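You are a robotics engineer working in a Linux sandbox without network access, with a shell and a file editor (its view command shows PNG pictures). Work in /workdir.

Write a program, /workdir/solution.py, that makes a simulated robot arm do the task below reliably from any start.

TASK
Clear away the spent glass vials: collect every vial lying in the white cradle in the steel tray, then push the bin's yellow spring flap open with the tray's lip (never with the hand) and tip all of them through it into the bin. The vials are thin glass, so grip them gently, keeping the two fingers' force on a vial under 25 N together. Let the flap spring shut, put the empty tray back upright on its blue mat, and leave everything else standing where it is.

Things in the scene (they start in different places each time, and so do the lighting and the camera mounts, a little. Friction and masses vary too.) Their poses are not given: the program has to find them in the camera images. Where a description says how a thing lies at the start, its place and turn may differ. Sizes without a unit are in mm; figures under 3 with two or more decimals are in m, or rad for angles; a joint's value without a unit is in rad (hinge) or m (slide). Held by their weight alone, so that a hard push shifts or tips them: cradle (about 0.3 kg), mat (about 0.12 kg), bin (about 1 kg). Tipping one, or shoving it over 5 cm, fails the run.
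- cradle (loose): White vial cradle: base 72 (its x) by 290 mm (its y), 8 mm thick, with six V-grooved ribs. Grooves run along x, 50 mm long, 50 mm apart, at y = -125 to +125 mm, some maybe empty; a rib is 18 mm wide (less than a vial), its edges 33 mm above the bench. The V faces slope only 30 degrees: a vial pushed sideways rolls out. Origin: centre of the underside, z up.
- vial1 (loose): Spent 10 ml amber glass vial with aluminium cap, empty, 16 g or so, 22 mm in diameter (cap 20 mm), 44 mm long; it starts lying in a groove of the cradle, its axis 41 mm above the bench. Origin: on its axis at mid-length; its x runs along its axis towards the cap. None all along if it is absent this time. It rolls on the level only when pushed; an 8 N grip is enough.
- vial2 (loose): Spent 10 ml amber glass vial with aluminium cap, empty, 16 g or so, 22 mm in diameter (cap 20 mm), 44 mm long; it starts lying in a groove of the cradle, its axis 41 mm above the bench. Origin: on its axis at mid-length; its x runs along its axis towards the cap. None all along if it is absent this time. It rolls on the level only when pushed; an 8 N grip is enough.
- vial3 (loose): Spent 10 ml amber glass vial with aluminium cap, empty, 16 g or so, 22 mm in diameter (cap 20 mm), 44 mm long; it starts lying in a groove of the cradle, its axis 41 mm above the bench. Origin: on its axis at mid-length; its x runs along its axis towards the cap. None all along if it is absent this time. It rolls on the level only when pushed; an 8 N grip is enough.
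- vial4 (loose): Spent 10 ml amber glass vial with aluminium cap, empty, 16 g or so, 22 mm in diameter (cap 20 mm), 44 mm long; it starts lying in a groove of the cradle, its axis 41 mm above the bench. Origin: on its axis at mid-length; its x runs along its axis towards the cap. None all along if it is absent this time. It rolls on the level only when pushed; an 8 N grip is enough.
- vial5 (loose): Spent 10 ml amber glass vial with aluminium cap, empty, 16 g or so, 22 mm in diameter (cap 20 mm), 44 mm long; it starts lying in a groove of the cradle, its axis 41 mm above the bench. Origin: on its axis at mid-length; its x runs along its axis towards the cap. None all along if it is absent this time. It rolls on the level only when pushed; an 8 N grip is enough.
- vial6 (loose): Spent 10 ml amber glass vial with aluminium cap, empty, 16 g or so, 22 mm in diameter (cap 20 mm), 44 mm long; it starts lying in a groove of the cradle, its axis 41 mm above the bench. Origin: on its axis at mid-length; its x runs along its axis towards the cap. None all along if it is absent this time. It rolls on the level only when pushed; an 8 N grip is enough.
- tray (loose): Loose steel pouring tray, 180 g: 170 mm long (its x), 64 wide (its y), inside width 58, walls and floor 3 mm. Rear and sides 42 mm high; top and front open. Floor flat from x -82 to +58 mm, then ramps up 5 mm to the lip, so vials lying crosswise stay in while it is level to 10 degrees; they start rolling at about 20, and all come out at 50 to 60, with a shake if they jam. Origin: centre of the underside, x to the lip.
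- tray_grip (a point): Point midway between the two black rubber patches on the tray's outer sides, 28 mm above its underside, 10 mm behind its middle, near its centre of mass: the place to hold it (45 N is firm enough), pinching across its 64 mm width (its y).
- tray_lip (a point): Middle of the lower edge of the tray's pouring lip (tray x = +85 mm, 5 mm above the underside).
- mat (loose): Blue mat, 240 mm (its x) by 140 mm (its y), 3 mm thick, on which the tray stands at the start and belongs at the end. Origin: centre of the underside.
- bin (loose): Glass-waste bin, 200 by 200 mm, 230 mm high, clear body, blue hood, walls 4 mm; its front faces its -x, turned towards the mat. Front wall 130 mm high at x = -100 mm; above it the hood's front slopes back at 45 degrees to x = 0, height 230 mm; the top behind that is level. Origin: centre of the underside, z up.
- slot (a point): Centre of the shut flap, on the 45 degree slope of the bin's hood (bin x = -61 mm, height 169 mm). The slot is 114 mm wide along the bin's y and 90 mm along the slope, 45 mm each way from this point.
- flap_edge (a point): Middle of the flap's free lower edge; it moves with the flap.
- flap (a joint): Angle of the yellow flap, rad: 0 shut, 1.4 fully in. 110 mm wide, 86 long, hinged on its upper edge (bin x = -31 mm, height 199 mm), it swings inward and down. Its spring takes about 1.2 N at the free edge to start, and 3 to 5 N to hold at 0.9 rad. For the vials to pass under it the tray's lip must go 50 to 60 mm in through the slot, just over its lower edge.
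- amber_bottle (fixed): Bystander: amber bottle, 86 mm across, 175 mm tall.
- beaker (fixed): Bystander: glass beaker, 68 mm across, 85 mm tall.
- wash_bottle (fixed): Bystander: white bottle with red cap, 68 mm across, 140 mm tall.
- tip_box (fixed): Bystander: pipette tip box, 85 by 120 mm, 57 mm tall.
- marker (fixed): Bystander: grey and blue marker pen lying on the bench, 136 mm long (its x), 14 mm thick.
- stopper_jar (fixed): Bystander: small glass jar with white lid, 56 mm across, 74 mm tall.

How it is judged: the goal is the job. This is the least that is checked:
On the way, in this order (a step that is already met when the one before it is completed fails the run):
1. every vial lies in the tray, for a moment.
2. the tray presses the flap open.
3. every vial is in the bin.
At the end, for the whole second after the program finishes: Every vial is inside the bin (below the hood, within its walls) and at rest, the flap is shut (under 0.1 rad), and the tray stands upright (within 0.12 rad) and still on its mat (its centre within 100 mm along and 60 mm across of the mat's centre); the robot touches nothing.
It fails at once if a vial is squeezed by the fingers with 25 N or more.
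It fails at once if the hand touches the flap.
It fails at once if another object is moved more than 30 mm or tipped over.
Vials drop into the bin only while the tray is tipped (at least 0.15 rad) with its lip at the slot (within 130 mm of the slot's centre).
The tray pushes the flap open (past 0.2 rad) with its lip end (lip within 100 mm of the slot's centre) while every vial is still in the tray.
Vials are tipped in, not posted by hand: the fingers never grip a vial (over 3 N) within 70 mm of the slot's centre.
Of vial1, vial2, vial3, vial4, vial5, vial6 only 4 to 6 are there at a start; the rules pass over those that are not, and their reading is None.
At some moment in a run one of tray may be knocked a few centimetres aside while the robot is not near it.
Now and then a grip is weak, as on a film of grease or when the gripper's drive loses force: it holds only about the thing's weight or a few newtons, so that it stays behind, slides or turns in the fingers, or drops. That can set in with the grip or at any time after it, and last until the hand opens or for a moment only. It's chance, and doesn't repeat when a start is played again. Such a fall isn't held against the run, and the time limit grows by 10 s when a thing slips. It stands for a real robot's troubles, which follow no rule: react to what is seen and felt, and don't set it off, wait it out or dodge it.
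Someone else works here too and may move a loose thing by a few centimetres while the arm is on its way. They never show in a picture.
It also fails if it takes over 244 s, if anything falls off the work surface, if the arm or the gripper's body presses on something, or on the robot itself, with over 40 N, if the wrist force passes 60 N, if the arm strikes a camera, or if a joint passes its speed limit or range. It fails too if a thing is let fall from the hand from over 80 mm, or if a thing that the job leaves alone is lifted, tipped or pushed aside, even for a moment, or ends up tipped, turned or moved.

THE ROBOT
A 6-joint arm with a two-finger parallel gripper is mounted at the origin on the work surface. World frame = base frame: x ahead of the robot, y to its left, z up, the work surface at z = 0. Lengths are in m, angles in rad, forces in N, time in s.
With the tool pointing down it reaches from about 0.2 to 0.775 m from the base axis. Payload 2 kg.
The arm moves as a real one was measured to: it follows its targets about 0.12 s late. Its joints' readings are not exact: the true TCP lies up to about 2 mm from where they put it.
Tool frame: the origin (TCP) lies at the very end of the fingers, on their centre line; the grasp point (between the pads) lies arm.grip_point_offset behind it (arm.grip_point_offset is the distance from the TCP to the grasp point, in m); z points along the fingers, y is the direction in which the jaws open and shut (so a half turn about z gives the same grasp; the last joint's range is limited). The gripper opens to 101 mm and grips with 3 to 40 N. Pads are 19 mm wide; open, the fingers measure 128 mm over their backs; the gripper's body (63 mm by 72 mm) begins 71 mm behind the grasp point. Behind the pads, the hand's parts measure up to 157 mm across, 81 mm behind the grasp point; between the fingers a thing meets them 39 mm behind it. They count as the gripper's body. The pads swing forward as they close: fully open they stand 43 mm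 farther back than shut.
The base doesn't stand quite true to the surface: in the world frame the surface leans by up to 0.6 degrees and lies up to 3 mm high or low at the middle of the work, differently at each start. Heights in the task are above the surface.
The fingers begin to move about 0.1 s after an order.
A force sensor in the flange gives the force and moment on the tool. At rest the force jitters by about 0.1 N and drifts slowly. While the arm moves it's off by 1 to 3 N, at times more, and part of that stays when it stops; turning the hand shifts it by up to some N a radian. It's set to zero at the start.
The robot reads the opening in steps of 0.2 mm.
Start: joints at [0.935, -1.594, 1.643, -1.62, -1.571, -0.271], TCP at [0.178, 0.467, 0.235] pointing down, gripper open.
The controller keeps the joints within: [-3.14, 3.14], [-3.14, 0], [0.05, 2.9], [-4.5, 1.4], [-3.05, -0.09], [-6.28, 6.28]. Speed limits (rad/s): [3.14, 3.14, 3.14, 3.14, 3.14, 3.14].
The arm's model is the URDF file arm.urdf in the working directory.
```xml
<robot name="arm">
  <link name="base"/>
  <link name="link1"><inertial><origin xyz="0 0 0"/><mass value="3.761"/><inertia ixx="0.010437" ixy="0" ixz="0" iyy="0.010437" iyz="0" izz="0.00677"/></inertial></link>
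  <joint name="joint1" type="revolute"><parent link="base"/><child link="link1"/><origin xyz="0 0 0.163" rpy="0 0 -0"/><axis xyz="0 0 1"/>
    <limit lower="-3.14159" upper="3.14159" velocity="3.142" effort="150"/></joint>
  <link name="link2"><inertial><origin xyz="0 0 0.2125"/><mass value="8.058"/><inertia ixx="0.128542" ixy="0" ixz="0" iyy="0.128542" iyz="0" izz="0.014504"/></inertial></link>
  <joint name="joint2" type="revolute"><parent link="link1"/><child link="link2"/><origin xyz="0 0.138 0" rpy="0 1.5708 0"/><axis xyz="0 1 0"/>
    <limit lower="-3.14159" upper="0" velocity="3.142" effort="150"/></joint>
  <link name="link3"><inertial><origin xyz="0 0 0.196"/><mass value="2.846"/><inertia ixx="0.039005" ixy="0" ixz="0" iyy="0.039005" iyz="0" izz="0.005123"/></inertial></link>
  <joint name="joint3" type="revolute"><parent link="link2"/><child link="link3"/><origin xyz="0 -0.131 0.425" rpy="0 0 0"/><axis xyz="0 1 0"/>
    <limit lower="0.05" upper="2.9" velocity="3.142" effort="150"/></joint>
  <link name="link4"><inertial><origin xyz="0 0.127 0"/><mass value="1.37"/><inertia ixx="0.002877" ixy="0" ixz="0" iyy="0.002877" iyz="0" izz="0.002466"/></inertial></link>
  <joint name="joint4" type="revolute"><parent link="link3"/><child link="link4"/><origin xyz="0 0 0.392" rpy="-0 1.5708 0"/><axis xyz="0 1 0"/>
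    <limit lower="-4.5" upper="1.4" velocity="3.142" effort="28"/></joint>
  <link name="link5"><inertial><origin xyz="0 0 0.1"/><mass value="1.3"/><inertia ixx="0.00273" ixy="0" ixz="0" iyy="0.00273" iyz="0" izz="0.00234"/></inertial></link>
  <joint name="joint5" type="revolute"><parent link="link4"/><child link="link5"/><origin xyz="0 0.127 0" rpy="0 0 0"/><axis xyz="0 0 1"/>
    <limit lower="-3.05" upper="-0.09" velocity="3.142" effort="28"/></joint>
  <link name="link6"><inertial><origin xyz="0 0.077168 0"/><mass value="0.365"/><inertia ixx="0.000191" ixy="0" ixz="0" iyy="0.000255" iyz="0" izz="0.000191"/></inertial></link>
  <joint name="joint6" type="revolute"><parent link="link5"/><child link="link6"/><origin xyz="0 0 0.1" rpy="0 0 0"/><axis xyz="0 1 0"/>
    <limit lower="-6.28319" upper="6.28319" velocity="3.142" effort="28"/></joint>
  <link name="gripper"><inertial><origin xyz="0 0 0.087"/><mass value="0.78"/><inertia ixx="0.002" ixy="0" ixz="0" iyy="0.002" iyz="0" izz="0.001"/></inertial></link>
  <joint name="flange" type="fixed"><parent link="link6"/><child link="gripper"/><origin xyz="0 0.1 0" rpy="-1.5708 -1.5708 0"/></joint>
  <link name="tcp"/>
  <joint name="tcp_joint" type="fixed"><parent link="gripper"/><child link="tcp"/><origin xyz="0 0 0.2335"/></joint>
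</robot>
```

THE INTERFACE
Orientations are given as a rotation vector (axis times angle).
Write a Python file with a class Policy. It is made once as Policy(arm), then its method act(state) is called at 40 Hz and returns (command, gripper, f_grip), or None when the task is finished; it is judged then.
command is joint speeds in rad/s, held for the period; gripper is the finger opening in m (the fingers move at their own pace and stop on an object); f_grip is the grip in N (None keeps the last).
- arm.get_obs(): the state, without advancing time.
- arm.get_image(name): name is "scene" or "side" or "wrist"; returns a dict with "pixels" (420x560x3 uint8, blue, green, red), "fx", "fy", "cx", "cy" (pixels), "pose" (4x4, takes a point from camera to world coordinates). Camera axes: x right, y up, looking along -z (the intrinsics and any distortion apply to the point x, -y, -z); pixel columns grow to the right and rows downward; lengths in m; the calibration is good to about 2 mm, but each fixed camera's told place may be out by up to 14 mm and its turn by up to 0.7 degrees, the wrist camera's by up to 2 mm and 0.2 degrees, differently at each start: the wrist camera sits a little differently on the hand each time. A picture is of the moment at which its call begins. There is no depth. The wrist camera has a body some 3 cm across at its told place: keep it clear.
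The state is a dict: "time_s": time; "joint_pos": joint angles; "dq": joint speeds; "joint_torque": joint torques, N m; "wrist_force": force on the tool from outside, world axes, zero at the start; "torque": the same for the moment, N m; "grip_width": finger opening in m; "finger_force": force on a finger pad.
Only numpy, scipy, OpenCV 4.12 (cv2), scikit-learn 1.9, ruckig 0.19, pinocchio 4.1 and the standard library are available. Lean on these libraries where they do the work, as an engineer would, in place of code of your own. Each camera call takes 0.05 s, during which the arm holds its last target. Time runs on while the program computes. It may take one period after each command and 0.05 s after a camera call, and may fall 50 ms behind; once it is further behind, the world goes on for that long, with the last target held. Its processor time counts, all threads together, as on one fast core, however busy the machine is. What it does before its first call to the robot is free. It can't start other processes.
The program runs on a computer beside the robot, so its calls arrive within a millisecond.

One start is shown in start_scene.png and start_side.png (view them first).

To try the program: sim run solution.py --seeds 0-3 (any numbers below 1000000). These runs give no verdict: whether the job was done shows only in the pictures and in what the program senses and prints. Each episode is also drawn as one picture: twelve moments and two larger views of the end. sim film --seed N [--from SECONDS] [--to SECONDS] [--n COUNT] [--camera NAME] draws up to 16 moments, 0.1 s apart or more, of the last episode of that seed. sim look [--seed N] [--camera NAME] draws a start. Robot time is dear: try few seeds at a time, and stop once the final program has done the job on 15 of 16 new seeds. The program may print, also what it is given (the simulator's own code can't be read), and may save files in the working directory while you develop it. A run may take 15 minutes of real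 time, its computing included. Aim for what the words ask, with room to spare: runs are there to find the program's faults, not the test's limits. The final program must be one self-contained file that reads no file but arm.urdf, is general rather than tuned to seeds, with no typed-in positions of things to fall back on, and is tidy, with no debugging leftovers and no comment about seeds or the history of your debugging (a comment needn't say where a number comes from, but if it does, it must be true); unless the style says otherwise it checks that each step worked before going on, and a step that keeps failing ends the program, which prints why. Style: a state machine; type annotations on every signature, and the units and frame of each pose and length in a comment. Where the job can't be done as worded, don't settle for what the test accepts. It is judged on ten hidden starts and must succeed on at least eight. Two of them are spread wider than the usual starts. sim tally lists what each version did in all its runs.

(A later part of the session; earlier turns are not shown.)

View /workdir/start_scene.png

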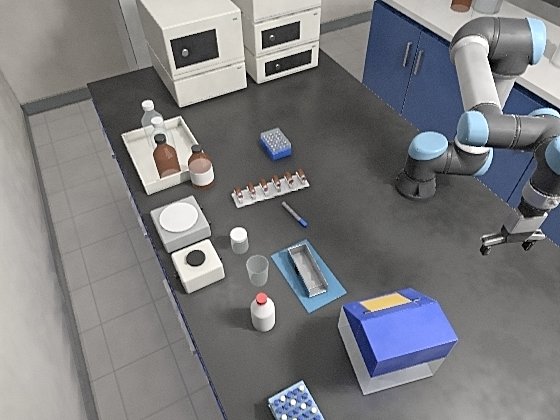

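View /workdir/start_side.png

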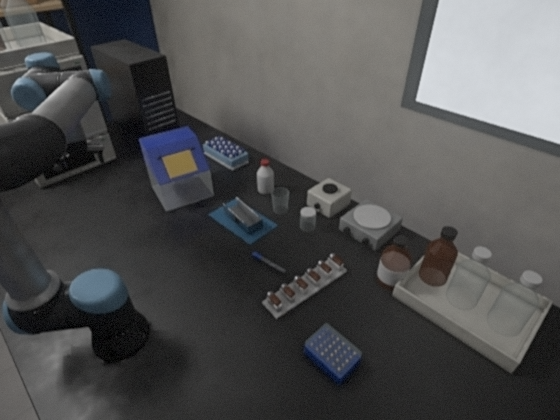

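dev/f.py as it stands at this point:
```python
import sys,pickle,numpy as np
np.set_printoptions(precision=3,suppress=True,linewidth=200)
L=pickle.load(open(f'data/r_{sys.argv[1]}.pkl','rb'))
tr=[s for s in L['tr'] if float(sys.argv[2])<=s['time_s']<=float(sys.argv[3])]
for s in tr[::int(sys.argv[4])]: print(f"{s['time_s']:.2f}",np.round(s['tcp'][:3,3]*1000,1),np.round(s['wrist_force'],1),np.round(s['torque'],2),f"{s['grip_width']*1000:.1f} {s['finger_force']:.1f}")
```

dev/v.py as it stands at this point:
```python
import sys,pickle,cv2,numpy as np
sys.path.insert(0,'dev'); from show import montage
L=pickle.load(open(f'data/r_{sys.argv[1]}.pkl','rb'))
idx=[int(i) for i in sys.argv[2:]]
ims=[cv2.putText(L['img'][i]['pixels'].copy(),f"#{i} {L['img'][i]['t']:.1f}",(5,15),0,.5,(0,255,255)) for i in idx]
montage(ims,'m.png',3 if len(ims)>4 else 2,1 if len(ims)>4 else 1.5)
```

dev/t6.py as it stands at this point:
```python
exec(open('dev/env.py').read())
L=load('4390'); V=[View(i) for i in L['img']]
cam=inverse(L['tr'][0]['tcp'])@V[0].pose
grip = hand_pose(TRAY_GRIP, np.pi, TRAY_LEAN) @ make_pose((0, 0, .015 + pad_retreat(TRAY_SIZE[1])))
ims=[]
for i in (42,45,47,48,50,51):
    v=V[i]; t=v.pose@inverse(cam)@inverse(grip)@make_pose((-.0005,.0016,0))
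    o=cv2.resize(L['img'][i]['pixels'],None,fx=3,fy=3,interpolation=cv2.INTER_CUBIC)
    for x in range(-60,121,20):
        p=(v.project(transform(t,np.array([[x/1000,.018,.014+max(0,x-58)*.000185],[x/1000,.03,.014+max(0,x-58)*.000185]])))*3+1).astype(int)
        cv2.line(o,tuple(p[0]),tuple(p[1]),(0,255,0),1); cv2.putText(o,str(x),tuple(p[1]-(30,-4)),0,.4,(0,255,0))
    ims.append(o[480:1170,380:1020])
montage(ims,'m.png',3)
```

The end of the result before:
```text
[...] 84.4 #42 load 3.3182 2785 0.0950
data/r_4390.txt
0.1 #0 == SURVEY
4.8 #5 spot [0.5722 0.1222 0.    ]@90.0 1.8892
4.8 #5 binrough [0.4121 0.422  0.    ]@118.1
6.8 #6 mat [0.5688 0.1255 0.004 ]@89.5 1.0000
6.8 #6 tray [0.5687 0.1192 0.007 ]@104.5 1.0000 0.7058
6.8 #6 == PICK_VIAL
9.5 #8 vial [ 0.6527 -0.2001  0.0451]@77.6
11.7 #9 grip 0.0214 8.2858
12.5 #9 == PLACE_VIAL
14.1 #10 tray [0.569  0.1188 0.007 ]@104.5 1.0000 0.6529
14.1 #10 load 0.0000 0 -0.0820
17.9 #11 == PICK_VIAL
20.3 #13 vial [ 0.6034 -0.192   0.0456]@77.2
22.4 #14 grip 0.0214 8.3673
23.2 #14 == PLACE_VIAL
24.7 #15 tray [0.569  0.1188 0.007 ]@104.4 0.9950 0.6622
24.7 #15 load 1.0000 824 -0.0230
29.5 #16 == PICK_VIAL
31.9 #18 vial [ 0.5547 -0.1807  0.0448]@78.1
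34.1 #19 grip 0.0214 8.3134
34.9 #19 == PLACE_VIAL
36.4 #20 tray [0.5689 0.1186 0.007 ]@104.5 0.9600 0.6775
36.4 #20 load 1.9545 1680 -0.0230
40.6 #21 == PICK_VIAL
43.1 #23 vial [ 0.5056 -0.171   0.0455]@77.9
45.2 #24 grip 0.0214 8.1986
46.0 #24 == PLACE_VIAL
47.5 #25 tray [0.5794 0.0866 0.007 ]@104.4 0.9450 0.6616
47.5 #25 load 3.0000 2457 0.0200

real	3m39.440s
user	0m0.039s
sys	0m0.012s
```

```bash
cd /workdir; python3 dev/f.py 4390 49.5 52 3; head -20 data/r_2573.txt | grep -v blob;  python3 dev/f.py 2573 74.4 90 5; python3 dev/v.py 2573 6 8 20 32 34 35 37 38 40 41 42
```

View /workdir/m.png

```text
49.50 [564.3 133.4  14.8] [ 4.9 -4.2  9.1] [-0.06  0.29 -0.06] 21.2 10.1
49.58 [564.7 131.8  14.7] [ 5.2 -3.1  8.5] [ 0.21  0.02 -0.06] 21.2 10.1
49.65 [565.3 129.4  14.6] [ 5.3 -2.4  8.5] [ 0.23 -0.05 -0.05] 21.2 10.1
49.73 [566.  126.5  14.6] [ 5.4 -3.2  9.7] [ 0.27 -0.04 -0.06] 21.2 10.1
49.80 [566.8 123.6  14.5] [ 5.7 -3.1  9.5] [ 0.3  -0.03 -0.05] 21.2 10.2
49.88 [567.5 120.7  14.4] [ 5.2 -3.  10. ] [ 0.29 -0.03 -0.05] 21.2 10.1
49.95 [568.3 117.8  14.3] [ 5.  -2.  10.8] [ 0.33 -0.02 -0.06] 21.2 10.1
50.02 [569.  114.9  14.3] [ 6.  -1.7 11.1] [ 0.37 -0.01 -0.05] 21.2 10.0
50.10 [569.8 112.   14.2] [ 6.3 -2.  11.6] [ 0.38 -0.02 -0.05] 21.4 9.9
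50.17 [570.5 109.1  14.1] [ 5.3 -2.2 11.9] [ 0.41  0.01 -0.05] 21.4 9.9
50.25 [570.8 111.6  15.2] [ 5.7 -2.3 13.2] [ 0.44  0.01 -0.05] 21.4 9.8
0.1 #0 == SURVEY
4.8 #5 spot [ 0.5167 -0.0444  0.    ]@90.0 2.1727
4.8 #5 binrough [0.4688 0.4051 0.    ]@96.1
6.4 #6 mat [ 0.5192 -0.0419  0.0004]@92.0 1.0000
6.4 #6 tray [ 0.5046 -0.0569  0.0034]@88.5 1.0000 0.4782
6.4 #6 == PICK_VIAL
9.5 #8 septum [-0.0099 -0.0093 -0.0034  0.0133  0.056   0.1124  0.1373  0.12    0.0718]
9.5 #8 vial [ 0.6728 -0.236   0.0418]@110.2
11.7 #9 grip 0.0214 8.5836
12.5 #9 == PLACE_VIAL
74.42 [485.4 -79.3   7.6] [-8.2  4.7  7.4] [ 0.02  0.54 -0.  ] 63.4 42.6
74.59 [485.4 -79.3   8.1] [-7.9  5.   5.9] [-0.19  0.37 -0.08] 63.4 42.7
74.72 [485.4 -79.3  12.5] [-7.8  4.7 -1.6] [-1.32  0.12 -0.09] 63.4 44.9
74.84 [485.4 -79.3  19.1] [-7.9  5.4 -2.2] [-1.29  0.11 -0.09] 63.4 44.9
74.97 [485.4 -79.3  22.4] [-8.5  5.4 -1.3] [-1.25  0.12 -0.1 ] 63.4 44.9
75.09 [485.4 -79.3  22.6] [-7.4  5.1 -1.5] [-1.25  0.12 -0.11] 63.4 44.9
75.27 [485.4 -79.3  22.6] [-7.7  5.  -2.1] [-1.27  0.1  -0.09] 63.4 44.9
75.39 [485.4 -79.3  26.9] [-7.7  4.8 -2.7] [-1.33  0.11 -0.1 ] 63.4 44.9
75.52 [485.4 -79.3  43.1] [-8.6  5.1 -2. ] [-1.38  0.11 -0.1 ] 63.4 45.0
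75.64 [485.4 -79.3  67.6] [-6.1  4.5 -2.1] [-1.33  0.11 -0.09] 63.4 44.9
75.77 [485.4 -79.3  92.6] [-7.1  5.9 -0.7] [-1.28  0.11 -0.1 ] 63.4 44.9
75.89 [485.4 -79.3 117.6] [-6.9  5.8 -2.6] [-1.28  0.11 -0.1 ] 63.4 44.9
76.02 [485.4 -79.3 141.1] [-9.2  5.8 -2.2] [-1.25  0.11 -0.1 ] 63.4 44.9
76.14 [485.4 -79.3 154.4] [-7.5  4.8 -1.3] [-1.19  0.11 -0.1 ] 63.4 44.9
76.27 [485.4 -79.3 156.8] [-8.2  5.1 -0.9] [-1.19  0.11 -0.09] 63.4 44.9
76.39 [485.2 -76.7 156.8] [-7.7  4.7 -2.2] [-1.32  0.11 -0.1 ] 63.4 44.9
76.52 [483.8 -63.1 156.8] [-7.5  4.2 -1.5] [-1.49  0.1  -0.11] 63.4 44.9
76.64 [481.4 -39.5 156.8] [-9.   4.4 -1.4] [-1.4   0.11 -0.11] 63.4 44.8
76.77 [478.9 -14.7 156.8] [-7.8  5.  -2.1] [-1.28  0.14 -0.1 ] 63.4 44.9
76.89 [476.4  10.2 156.8] [-6.4  4.6 -1. ] [-1.27  0.17 -0.1 ] 63.4 44.9
77.02 [473.9  35.1 156.8] [-7.   5.  -0.5] [-1.27  0.18 -0.1 ] 63.4 44.9
77.14 [471.5  59.9 156.8] [-7.3  4.2 -1.2] [-1.27  0.2  -0.1 ] 63.4 44.9
77.27 [469.   84.8 156.8] [-8.4  4.9 -1.1] [-1.26  0.22 -0.1 ] 63.4 44.9
77.39 [466.5 109.7 156.8] [-8.6  6.3 -1.5] [-1.27  0.24 -0.1 ] 63.4 44.9
77.52 [464.  134.5 156.8] [-8.4  6.6 -1.7] [-1.26  0.26 -0.1 ] 63.4 44.9
77.64 [461.5 159.4 156.8] [-7.4  4.4 -1.4] [-1.26  0.28 -0.1 ] 63.4 44.9
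77.77 [459.  184.2 156.8] [-7.7  4.5 -2.4] [-1.25  0.3  -0.1 ] 63.4 44.9
77.89 [456.9 205.3 156.8] [-7.7  6.5 -1.2] [-1.17  0.33 -0.09] 63.4 44.9
78.02 [455.9 214.6 156.8] [-8.8  6.1 -2.7] [-1.09  0.37 -0.07] 63.4 44.9
78.14 [455.9 215.3 156.8] [-8.   6.1 -2.1] [-1.16  0.35 -0.08] 63.4 44.9
78.27 [455.9 215.3 156.8] [-7.3  5.3 -1.8] [-1.26  0.34 -0.1 ] 63.4 44.9
78.54 [455.9 215.4 156.8] [-7.5  5.4 -1.5] [-1.29  0.35 -0.1 ] 63.4 44.9
78.67 [456.4 218.  156.8] [-7.4  5.2 -1.5] [-1.34  0.35 -0.1 ] 63.4 44.9
78.79 [457.5 224.1 156.8] [-7.6  5.5 -1.9] [-1.33  0.35 -0.11] 63.4 44.9
78.92 [458.8 231.5 156.8] [-8.   5.2 -1. ] [-1.29  0.35 -0.11] 63.4 44.9
79.04 [460.1 238.9 156.8] [-7.6  5.3 -2.2] [-1.28  0.34 -0.11] 63.4 44.9
79.17 [461.4 246.3 156.8] [-7.4  4.3 -1.5] [-1.27  0.34 -0.1 ] 63.4 44.9
79.29 [462.8 253.6 156.8] [-7.9  6.3 -1.1] [-1.26  0.34 -0.1 ] 63.4 44.9
79.42 [464.1 261.  156.8] [-8.   6.  -1.9] [-1.26  0.34 -0.11] 63.4 44.9
79.54 [465.4 268.4 156.8] [-8.2  5.7 -1.1] [-1.25  0.34 -0.11] 63.4 44.9
79.67 [466.8 275.8 156.8] [-7.2  4.1 -0.2] [-1.47  0.39 -0.09] 63.4 44.9
79.79 [468.1 283.1 156.8] [-7.9  3.5 -1.7] [-1.57  0.41 -0.08] 63.4 44.9
79.92 [469.1 288.8 156.8] [-8.1  3.9 -0.9] [-1.68  0.43 -0.06] 63.4 44.9
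80.04 [469.5 291.  156.8] [-7.9  3.3 -1. ] [-1.79  0.44 -0.07] 63.4 44.9
80.17 [469.5 291.  156.8] [-7.9  3.4 -1.1] [-1.84  0.46 -0.06] 63.4 44.9
80.34 [469.5 291.  156.8] [-8.   3.2 -1.1] [-1.87  0.52 -0.  ] 63.4 45.0
80.47 [469.5 290.7 157.5] [-8.5  3.3 -0.8] [-1.78  0.51 -0.01] 63.4 45.0
80.59 [469.3 289.5 160.3] [-8.2  3.1 -0.6] [-1.45  0.39 -0.07] 63.4 45.1
80.72 [469.  288.3 164.4] [-7.7  3.1  0.4] [-1.33  0.36 -0.09] 63.4 45.1
80.84 [468.9 287.6 168.4] [-8.1  5.2 -1.7] [-1.16  0.33 -0.11] 63.4 45.1
80.97 [468.9 287.5 171.6] [-8.4  5.  -0.5] [-1.03  0.3  -0.11] 63.4 45.1
81.09 [468.9 287.5 172.9] [-6.3  5.4 -0.2] [-0.83  0.24 -0.11] 63.4 45.1
81.22 [468.9 287.6 173. ] [-7.7  5.4 -0.3] [-0.81  0.23 -0.12] 63.4 45.1
81.34 [469.1 288.5 173.7] [-7.9  4.9 -0.7] [-0.89  0.27 -0.12] 63.4 45.1
81.47 [469.6 291.4 175.4] [-7.6  5.7 -1.7] [-0.9   0.26 -0.12] 63.4 45.2
81.59 [470.4 295.8 177.4] [-8.1  6.1 -1.1] [-0.75  0.2  -0.12] 63.4 45.1
81.72 [471.2 300.4 179.1] [-9.   4.3  0.3] [-0.98  0.29 -0.11] 63.4 45.2
81.84 [471.7 303.3 179.9] [-6.7  6.  -0.9] [-0.59  0.14 -0.16] 63.4 45.1
81.97 [471.8 303.8 180. ] [-7.   9.2 -3. ] [ 0.3   0.03 -0.17] 63.4 45.2
82.09 [471.9 304.5 179.8] [-7.8  5.7 -1.3] [-0.52  0.18 -0.16] 63.4 45.2
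82.22 [472.5 307.8 178.4] [-7.4  5.3 -0.7] [-0.62  0.17 -0.16] 63.4 45.2
82.34 [473.6 313.8 175.8] [-8.   5.5 -0.7] [-0.56  0.13 -0.15] 63.4 45.3
82.47 [474.7 319.9 173. ] [-6.5 10.2  4.5] [ 0.63 -0.11 -0.16] 63.4 45.5
82.59 [475.3 323.1 171.4] [-7.4 11.9  5.4] [ 1.14 -0.23 -0.19] 63.4 45.8
82.72 [475.4 323.5 171.2] [-6.5 11.8  3.5] [ 0.87 -0.14 -0.21] 63.4 45.7
82.84 [475.4 323.5 171.2] [-6.9 10.8  1.8] [ 0.77 -0.05 -0.24] 63.4 45.7
82.97 [475.4 323.5 171.2] [-6.8 10.4  0.6] [ 0.78 -0.12 -0.22] 63.4 45.7
83.09 [475.4 323.5 171.2] [-6.5 10.6  0.4] [ 0.84 -0.18 -0.2 ] 63.4 45.7
83.22 [475.4 323.5 171.2] [-6.7 10.3  0.6] [ 0.85 -0.18 -0.21] 63.4 45.7
83.39 [475.4 323.5 172.2] [-5.9 10.5 -1.6] [ 1.07 -0.38 -0.16] 63.4 45.6
83.52 [475.4 323.5 177.5] [-7.9  5.4 -4.9] [-0.07 -0.03 -0.19] 63.4 45.5
83.64 [475.4 323.5 184.2] [-8.   6.4 -3.9] [-0.07  0.01 -0.19] 63.4 45.5
83.77 [475.4 323.5 187.1] [-6.9  7.5 -3.1] [ 0.04 -0.04 -0.17] 63.4 45.5
83.89 [475.4 323.5 187.2] [-7.6  6.6 -3.4] [-0.05 -0.02 -0.18] 63.4 45.5
84.02 [475.4 323.5 187.2] [-7.5  6.5 -3.3] [-0.06 -0.07 -0.17] 63.4 45.5
84.14 [475.4 323.5 187.2] [-7.2  6.4 -3.6] [-0.05 -0.1  -0.16] 63.4 45.5
84.27 [475.4 323.5 187.2] [-7.2  6.6 -3.9] [-0.05 -0.09 -0.16] 63.4 45.5
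84.39 [475.4 323.5 187.2] [-7.2  6.4 -3.3] [-0.05 -0.08 -0.16] 63.4 45.5
84.57 [475.4 323.5 187. ] [-7.2  6.8 -3.5] [-0.05 -0.07 -0.16] 63.4 45.5
84.69 [475.4 323.5 183.5] [-7.2  7.5 -1.2] [ 0.1   0.   -0.18] 63.4 45.5
84.82 [475.4 323.5 176.6] [-6.6 14.6 10.9] [ 1.62 -0.01 -0.32] 63.4 46.9
```

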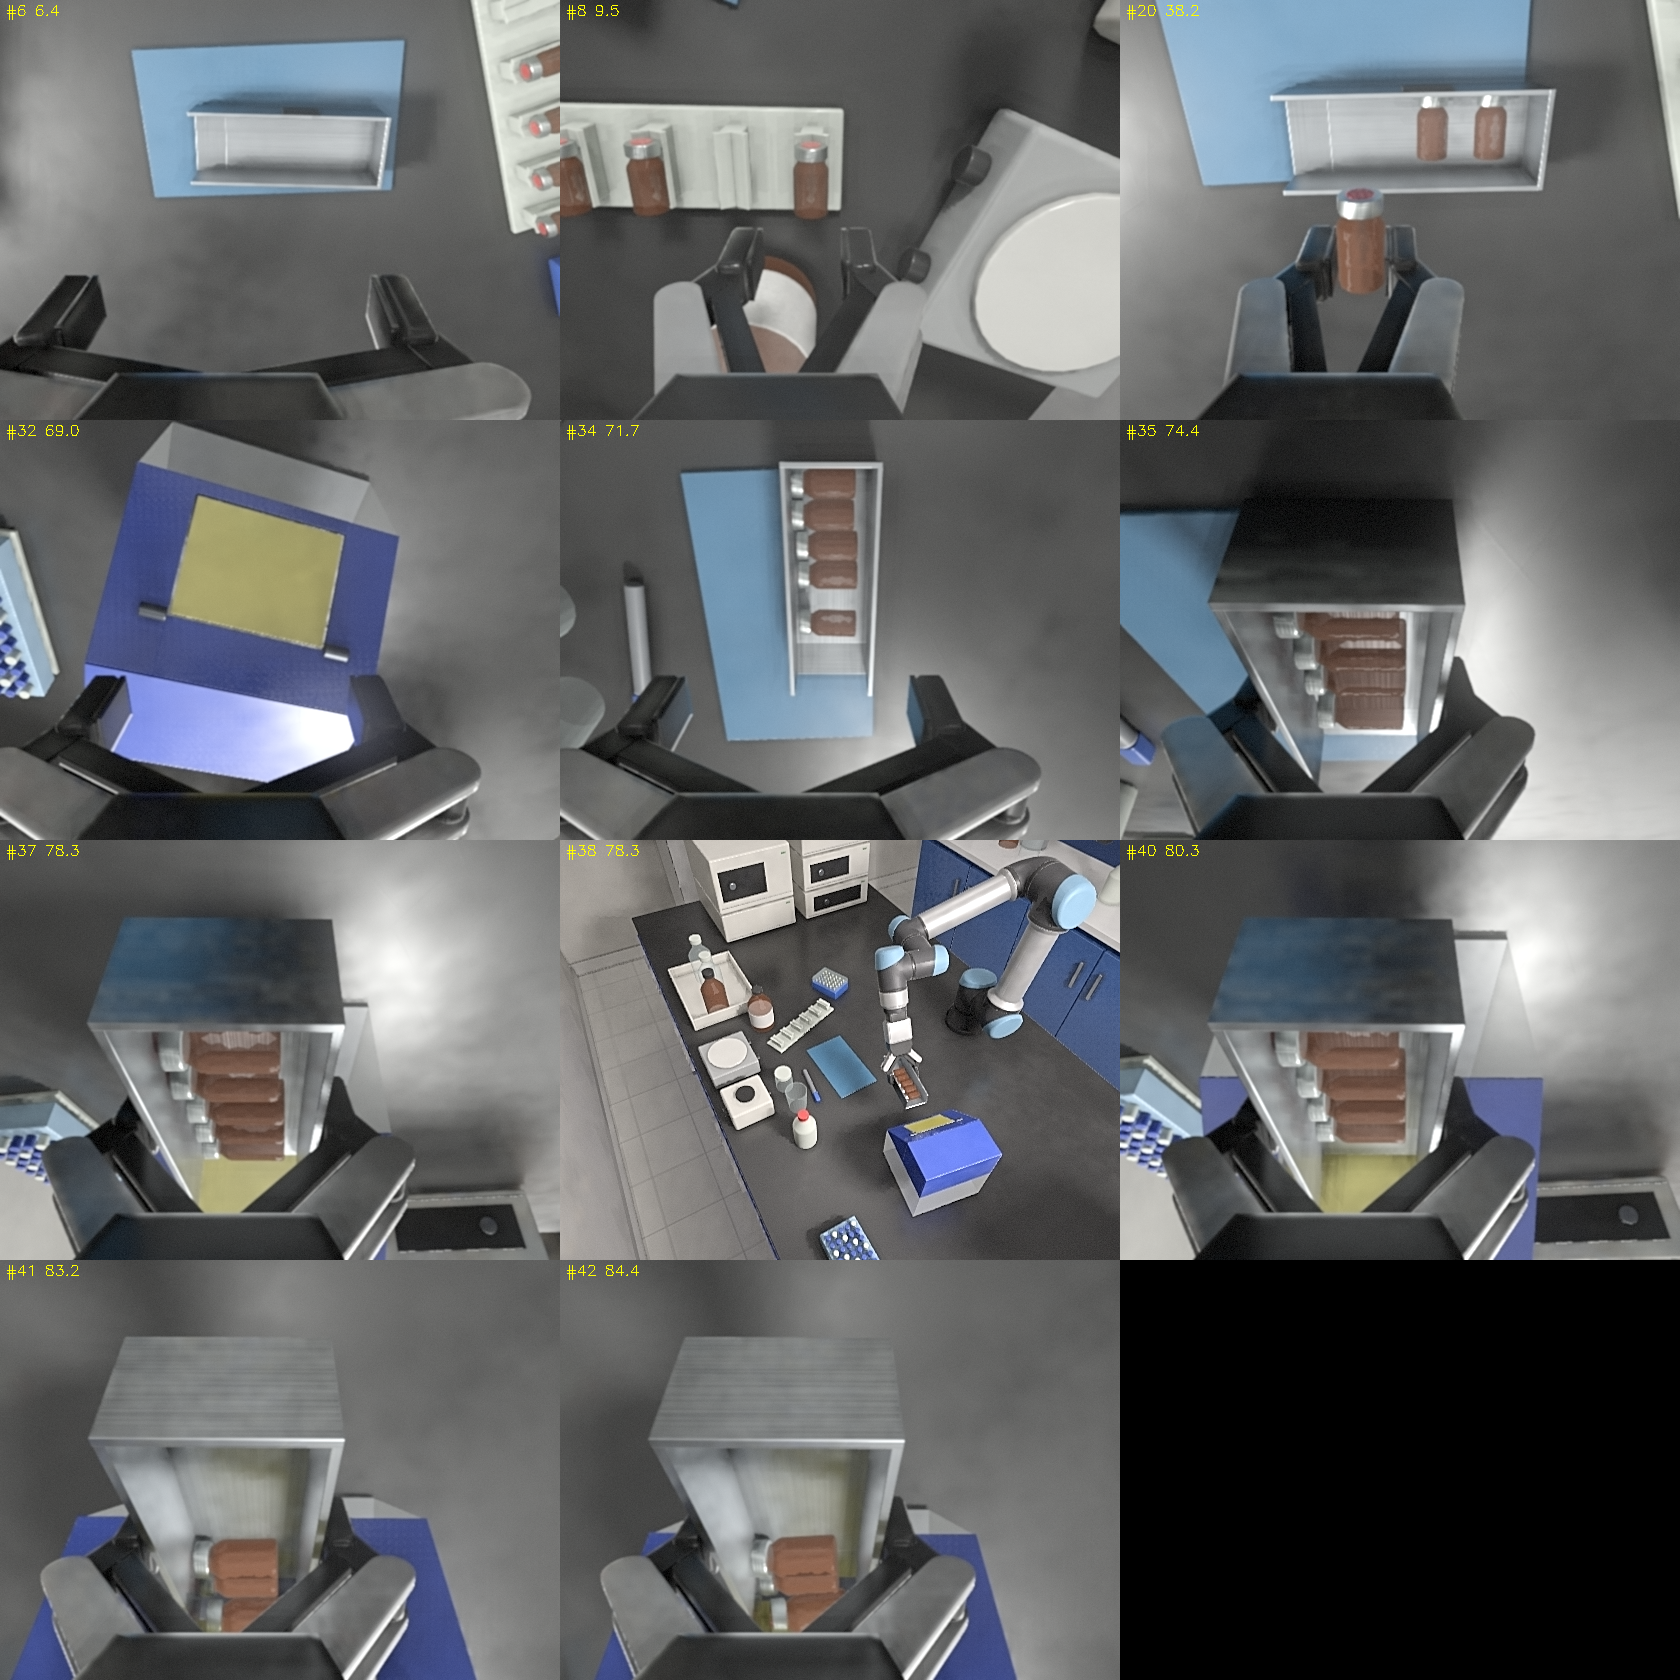

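```bash
cd /workdir; cat > dev/t7.py <<'E'
exec(open('dev/env.py').read())
ims=[]
face=np.array([[0,.1,.23],[-.1,.1,.13],[-.1,-.1,.13],[0,-.1,.23]]); front=np.array([[-.1,.1,0],[-.1,.1,.13],[-.1,-.1,.13],[-.1,-.1,0]])
flap=transform(make_pose(SLOT_CENTRE, pitch=-np.pi / 4), rectangle(FLAP_SIZE))
L=load('2573'); V=[View(i) for i in L['img']]
b=make_pose((.493,.421,.0094),np.radians(79.8))
v=V[32]
h,s=fit_edges(v,v.blue-v.red,edge_samples(face),b,(0,1,2,5),2,(10,5,3)); print(d(h),s)
h2,s=fit_edges(v,-v.red,edge_samples(face),b,(0,1,2,5),2,(10,5,3)); print(d(h2),s)
for i in (3,32,37,40,41,42):
    o=L['img'][i]['pixels'].copy()
    for p in (face,front,flap): draw(o,V[i],b,p)
    ims.append(o)
montage(ims,'m.png',2,1.7)
E
python3 dev/t7.py
```

View /workdir/m.png

```text
(array([0.4912, 0.4227, 0.0074]), 79.77) 0.9083333333333333
(array([0.4927, 0.4243, 0.0023]), 79.72) 0.875
```

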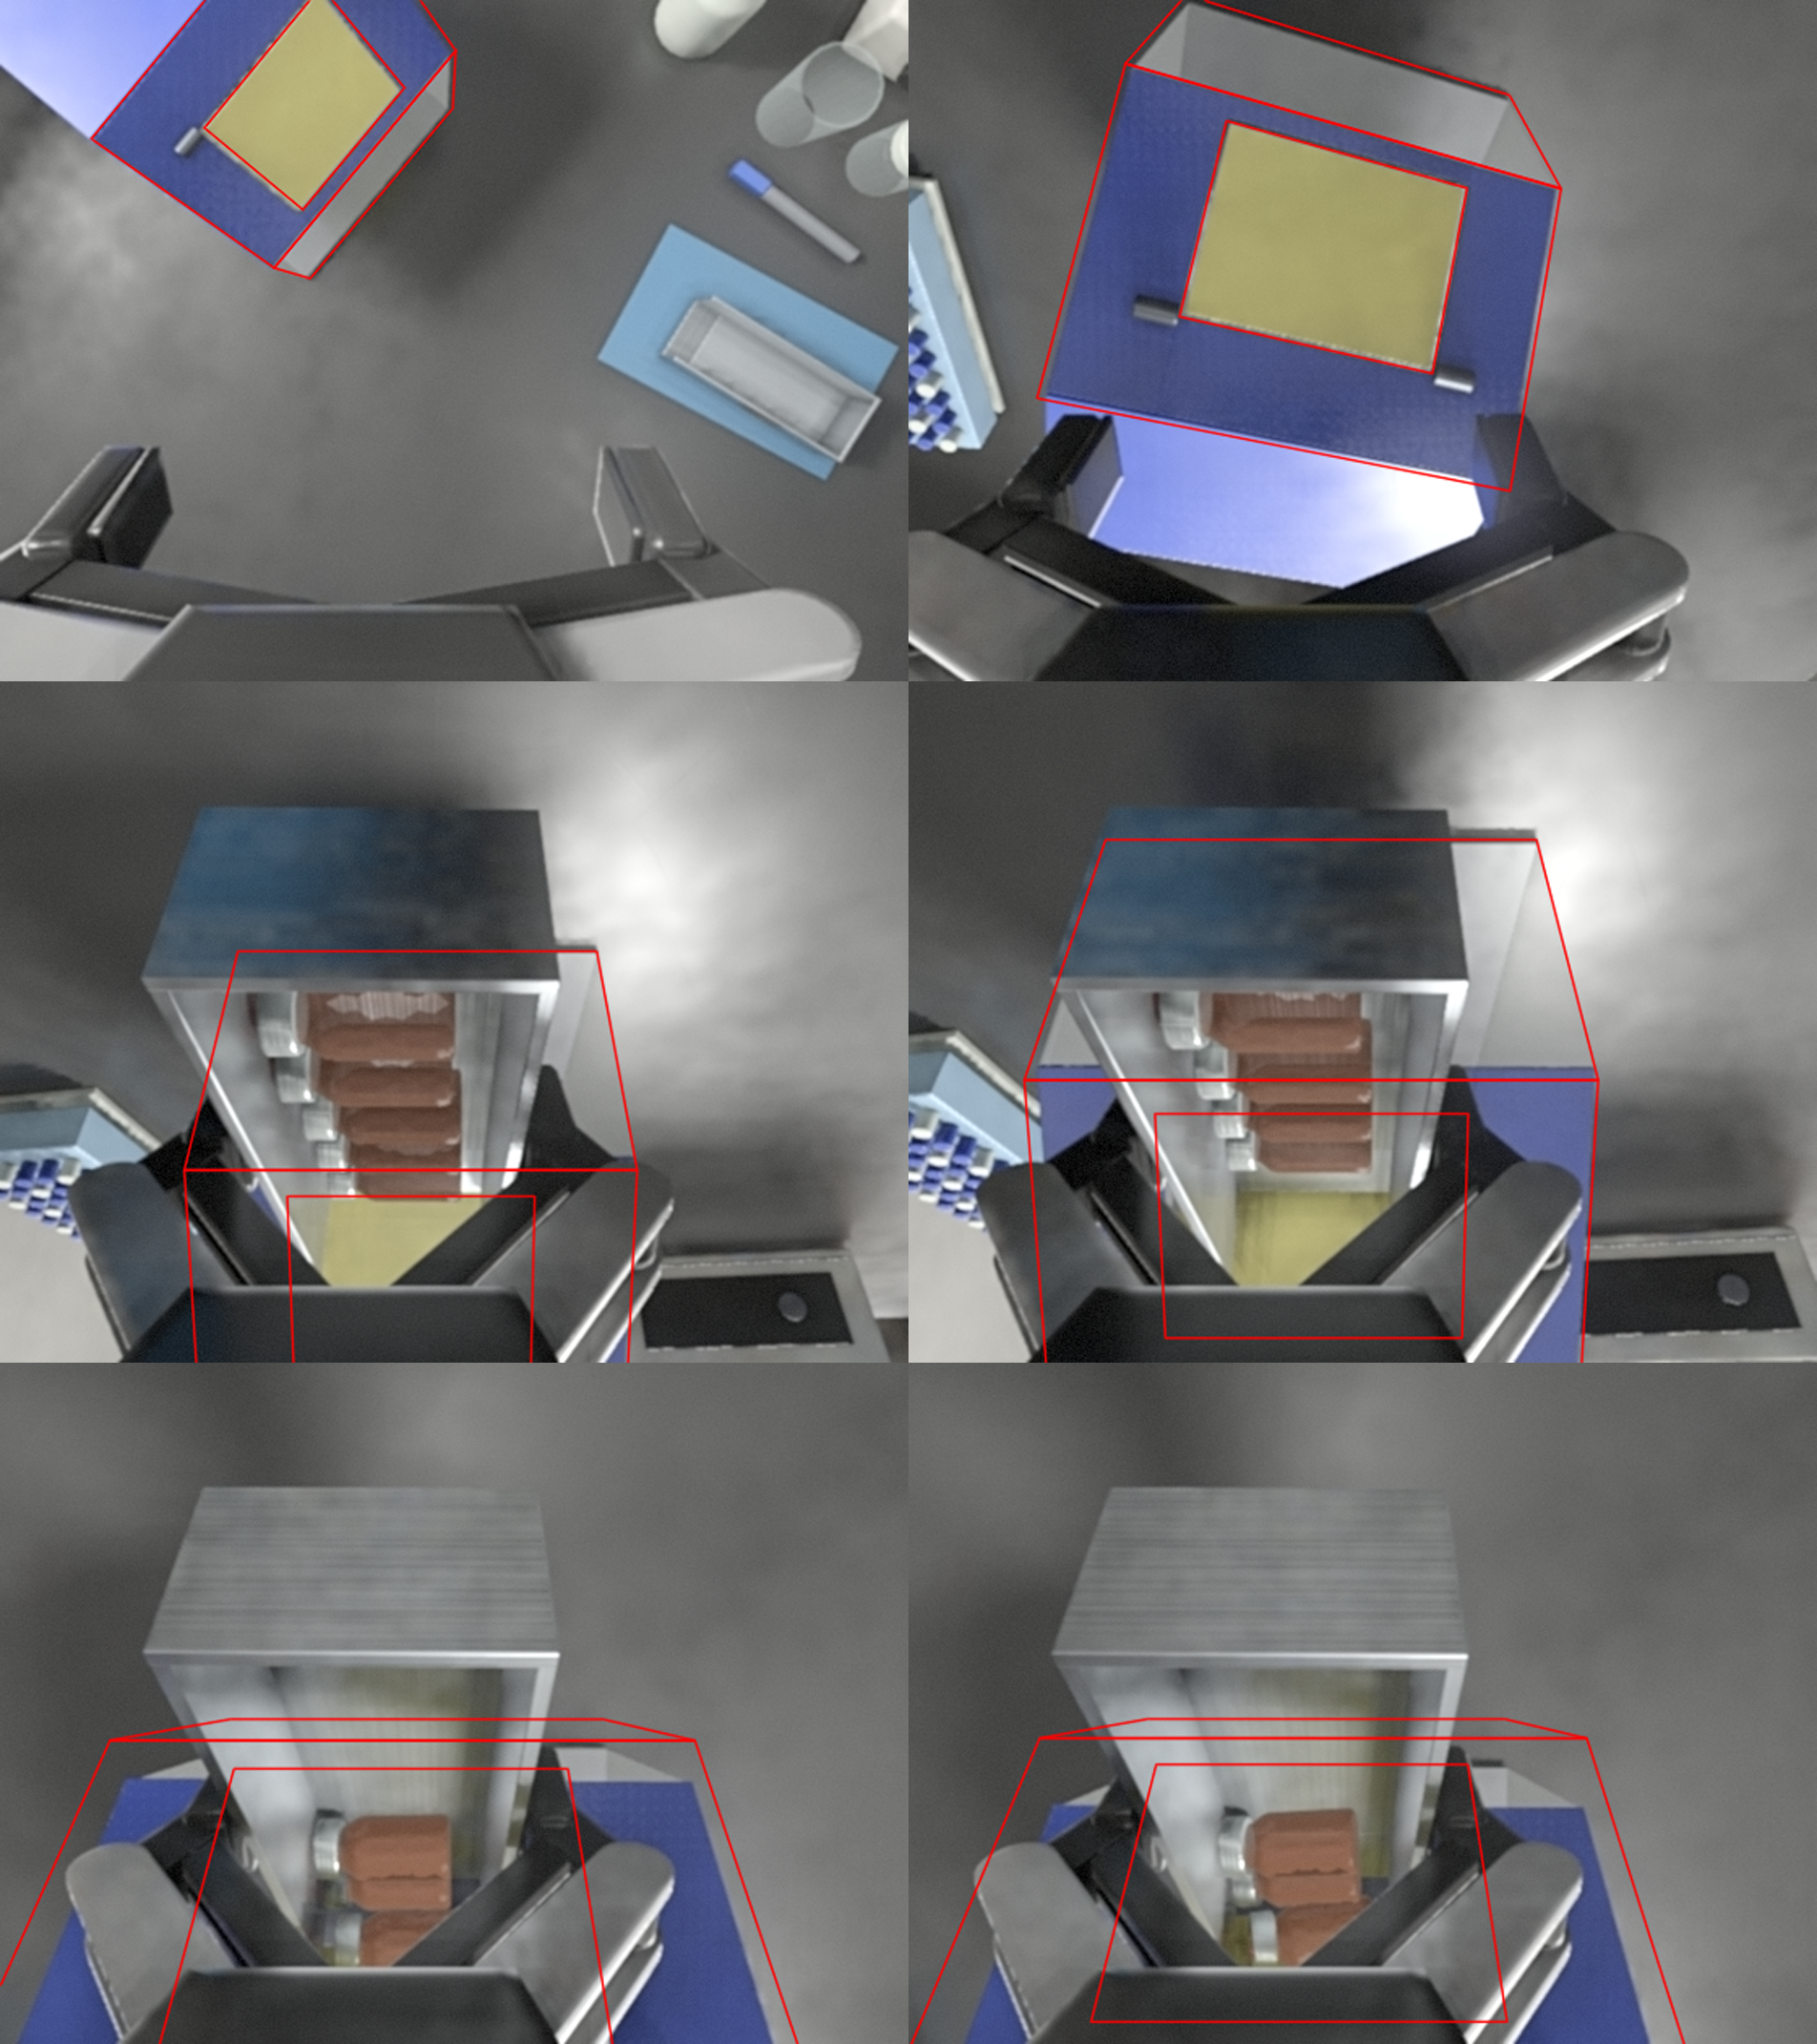

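```bash
cd /workdir; which gcc cc g++ clang tcc; python3 -c "import numba" ; python3 -c "import matplotlib"; cat > dev/t8.py <<'E'
exec(open('dev/env.py').read())
face=np.array([[0,.1,.23],[-.1,.1,.13],[-.1,-.1,.13],[0,-.1,.23]])
L=load('2573'); V=[View(i) for i in L['img']]
b=make_pose((.4927,.4243,.0023),np.radians(79.8))
v=V[32]
for n,ch in (('r',-v.red),('g',-v.green),('b',v.blue),('br',v.blue-v.red),('bg',v.blue-v.green)):
    h,s=fit_edges(v,ch,edge_samples(face),b,(0,1,2,5),2,(5,3)); print(n,d(h),s)
o=cv2.resize(L['img'][32]['pixels'],None,fx=4,fy=4,interpolation=cv2.INTER_CUBIC)
flap=transform(make_pose(SLOT_CENTRE, pitch=-np.pi / 4), rectangle(FLAP_SIZE))
for p in (face,flap):
    for q in v.project(transform(b,outline(p)[::3,0])): cv2.circle(o,tuple(np.int32(np.round(q*4+1.5))),1,(0,0,255),-1)
cv2.imwrite('m.png',o[100:1300,250:1700])
E
python3 dev/t8.py
```

View /workdir/m.png

```text
r (array([0.4927, 0.4243, 0.0024]), 79.72) 0.875
g (array([0.4927, 0.4242, 0.0024]), 79.71) 0.8666666666666667
b (array([0.4913, 0.4253, 0.0058]), 79.56) 0.8416666666666667
br (array([0.4927, 0.4244, 0.0024]), 79.71) 0.9416666666666667
bg (array([0.4927, 0.4244, 0.0025]), 79.72) 0.9333333333333333
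which: no gcc in (/usr/local/sbin:/usr/local/bin:/usr/sbin:/usr/bin:/sbin:/bin)
which: no cc in (/usr/local/sbin:/usr/local/bin:/usr/sbin:/usr/bin:/sbin:/bin)
which: no g++ in (/usr/local/sbin:/usr/local/bin:/usr/sbin:/usr/bin:/sbin:/bin)
which: no clang in (/usr/local/sbin:/usr/local/bin:/usr/sbin:/usr/bin:/sbin:/bin)
which: no tcc in (/usr/local/sbin:/usr/local/bin:/usr/sbin:/usr/bin:/sbin:/bin)
Traceback (most recent call last):
  File "<string>", line 1, in <module>
    import numba
ModuleNotFoundError: No module named 'numba'
Traceback (most recent call last):
  File "<string>", line 1, in <module>
    import matplotlib
ModuleNotFoundError: No module named 'matplotlib'
```

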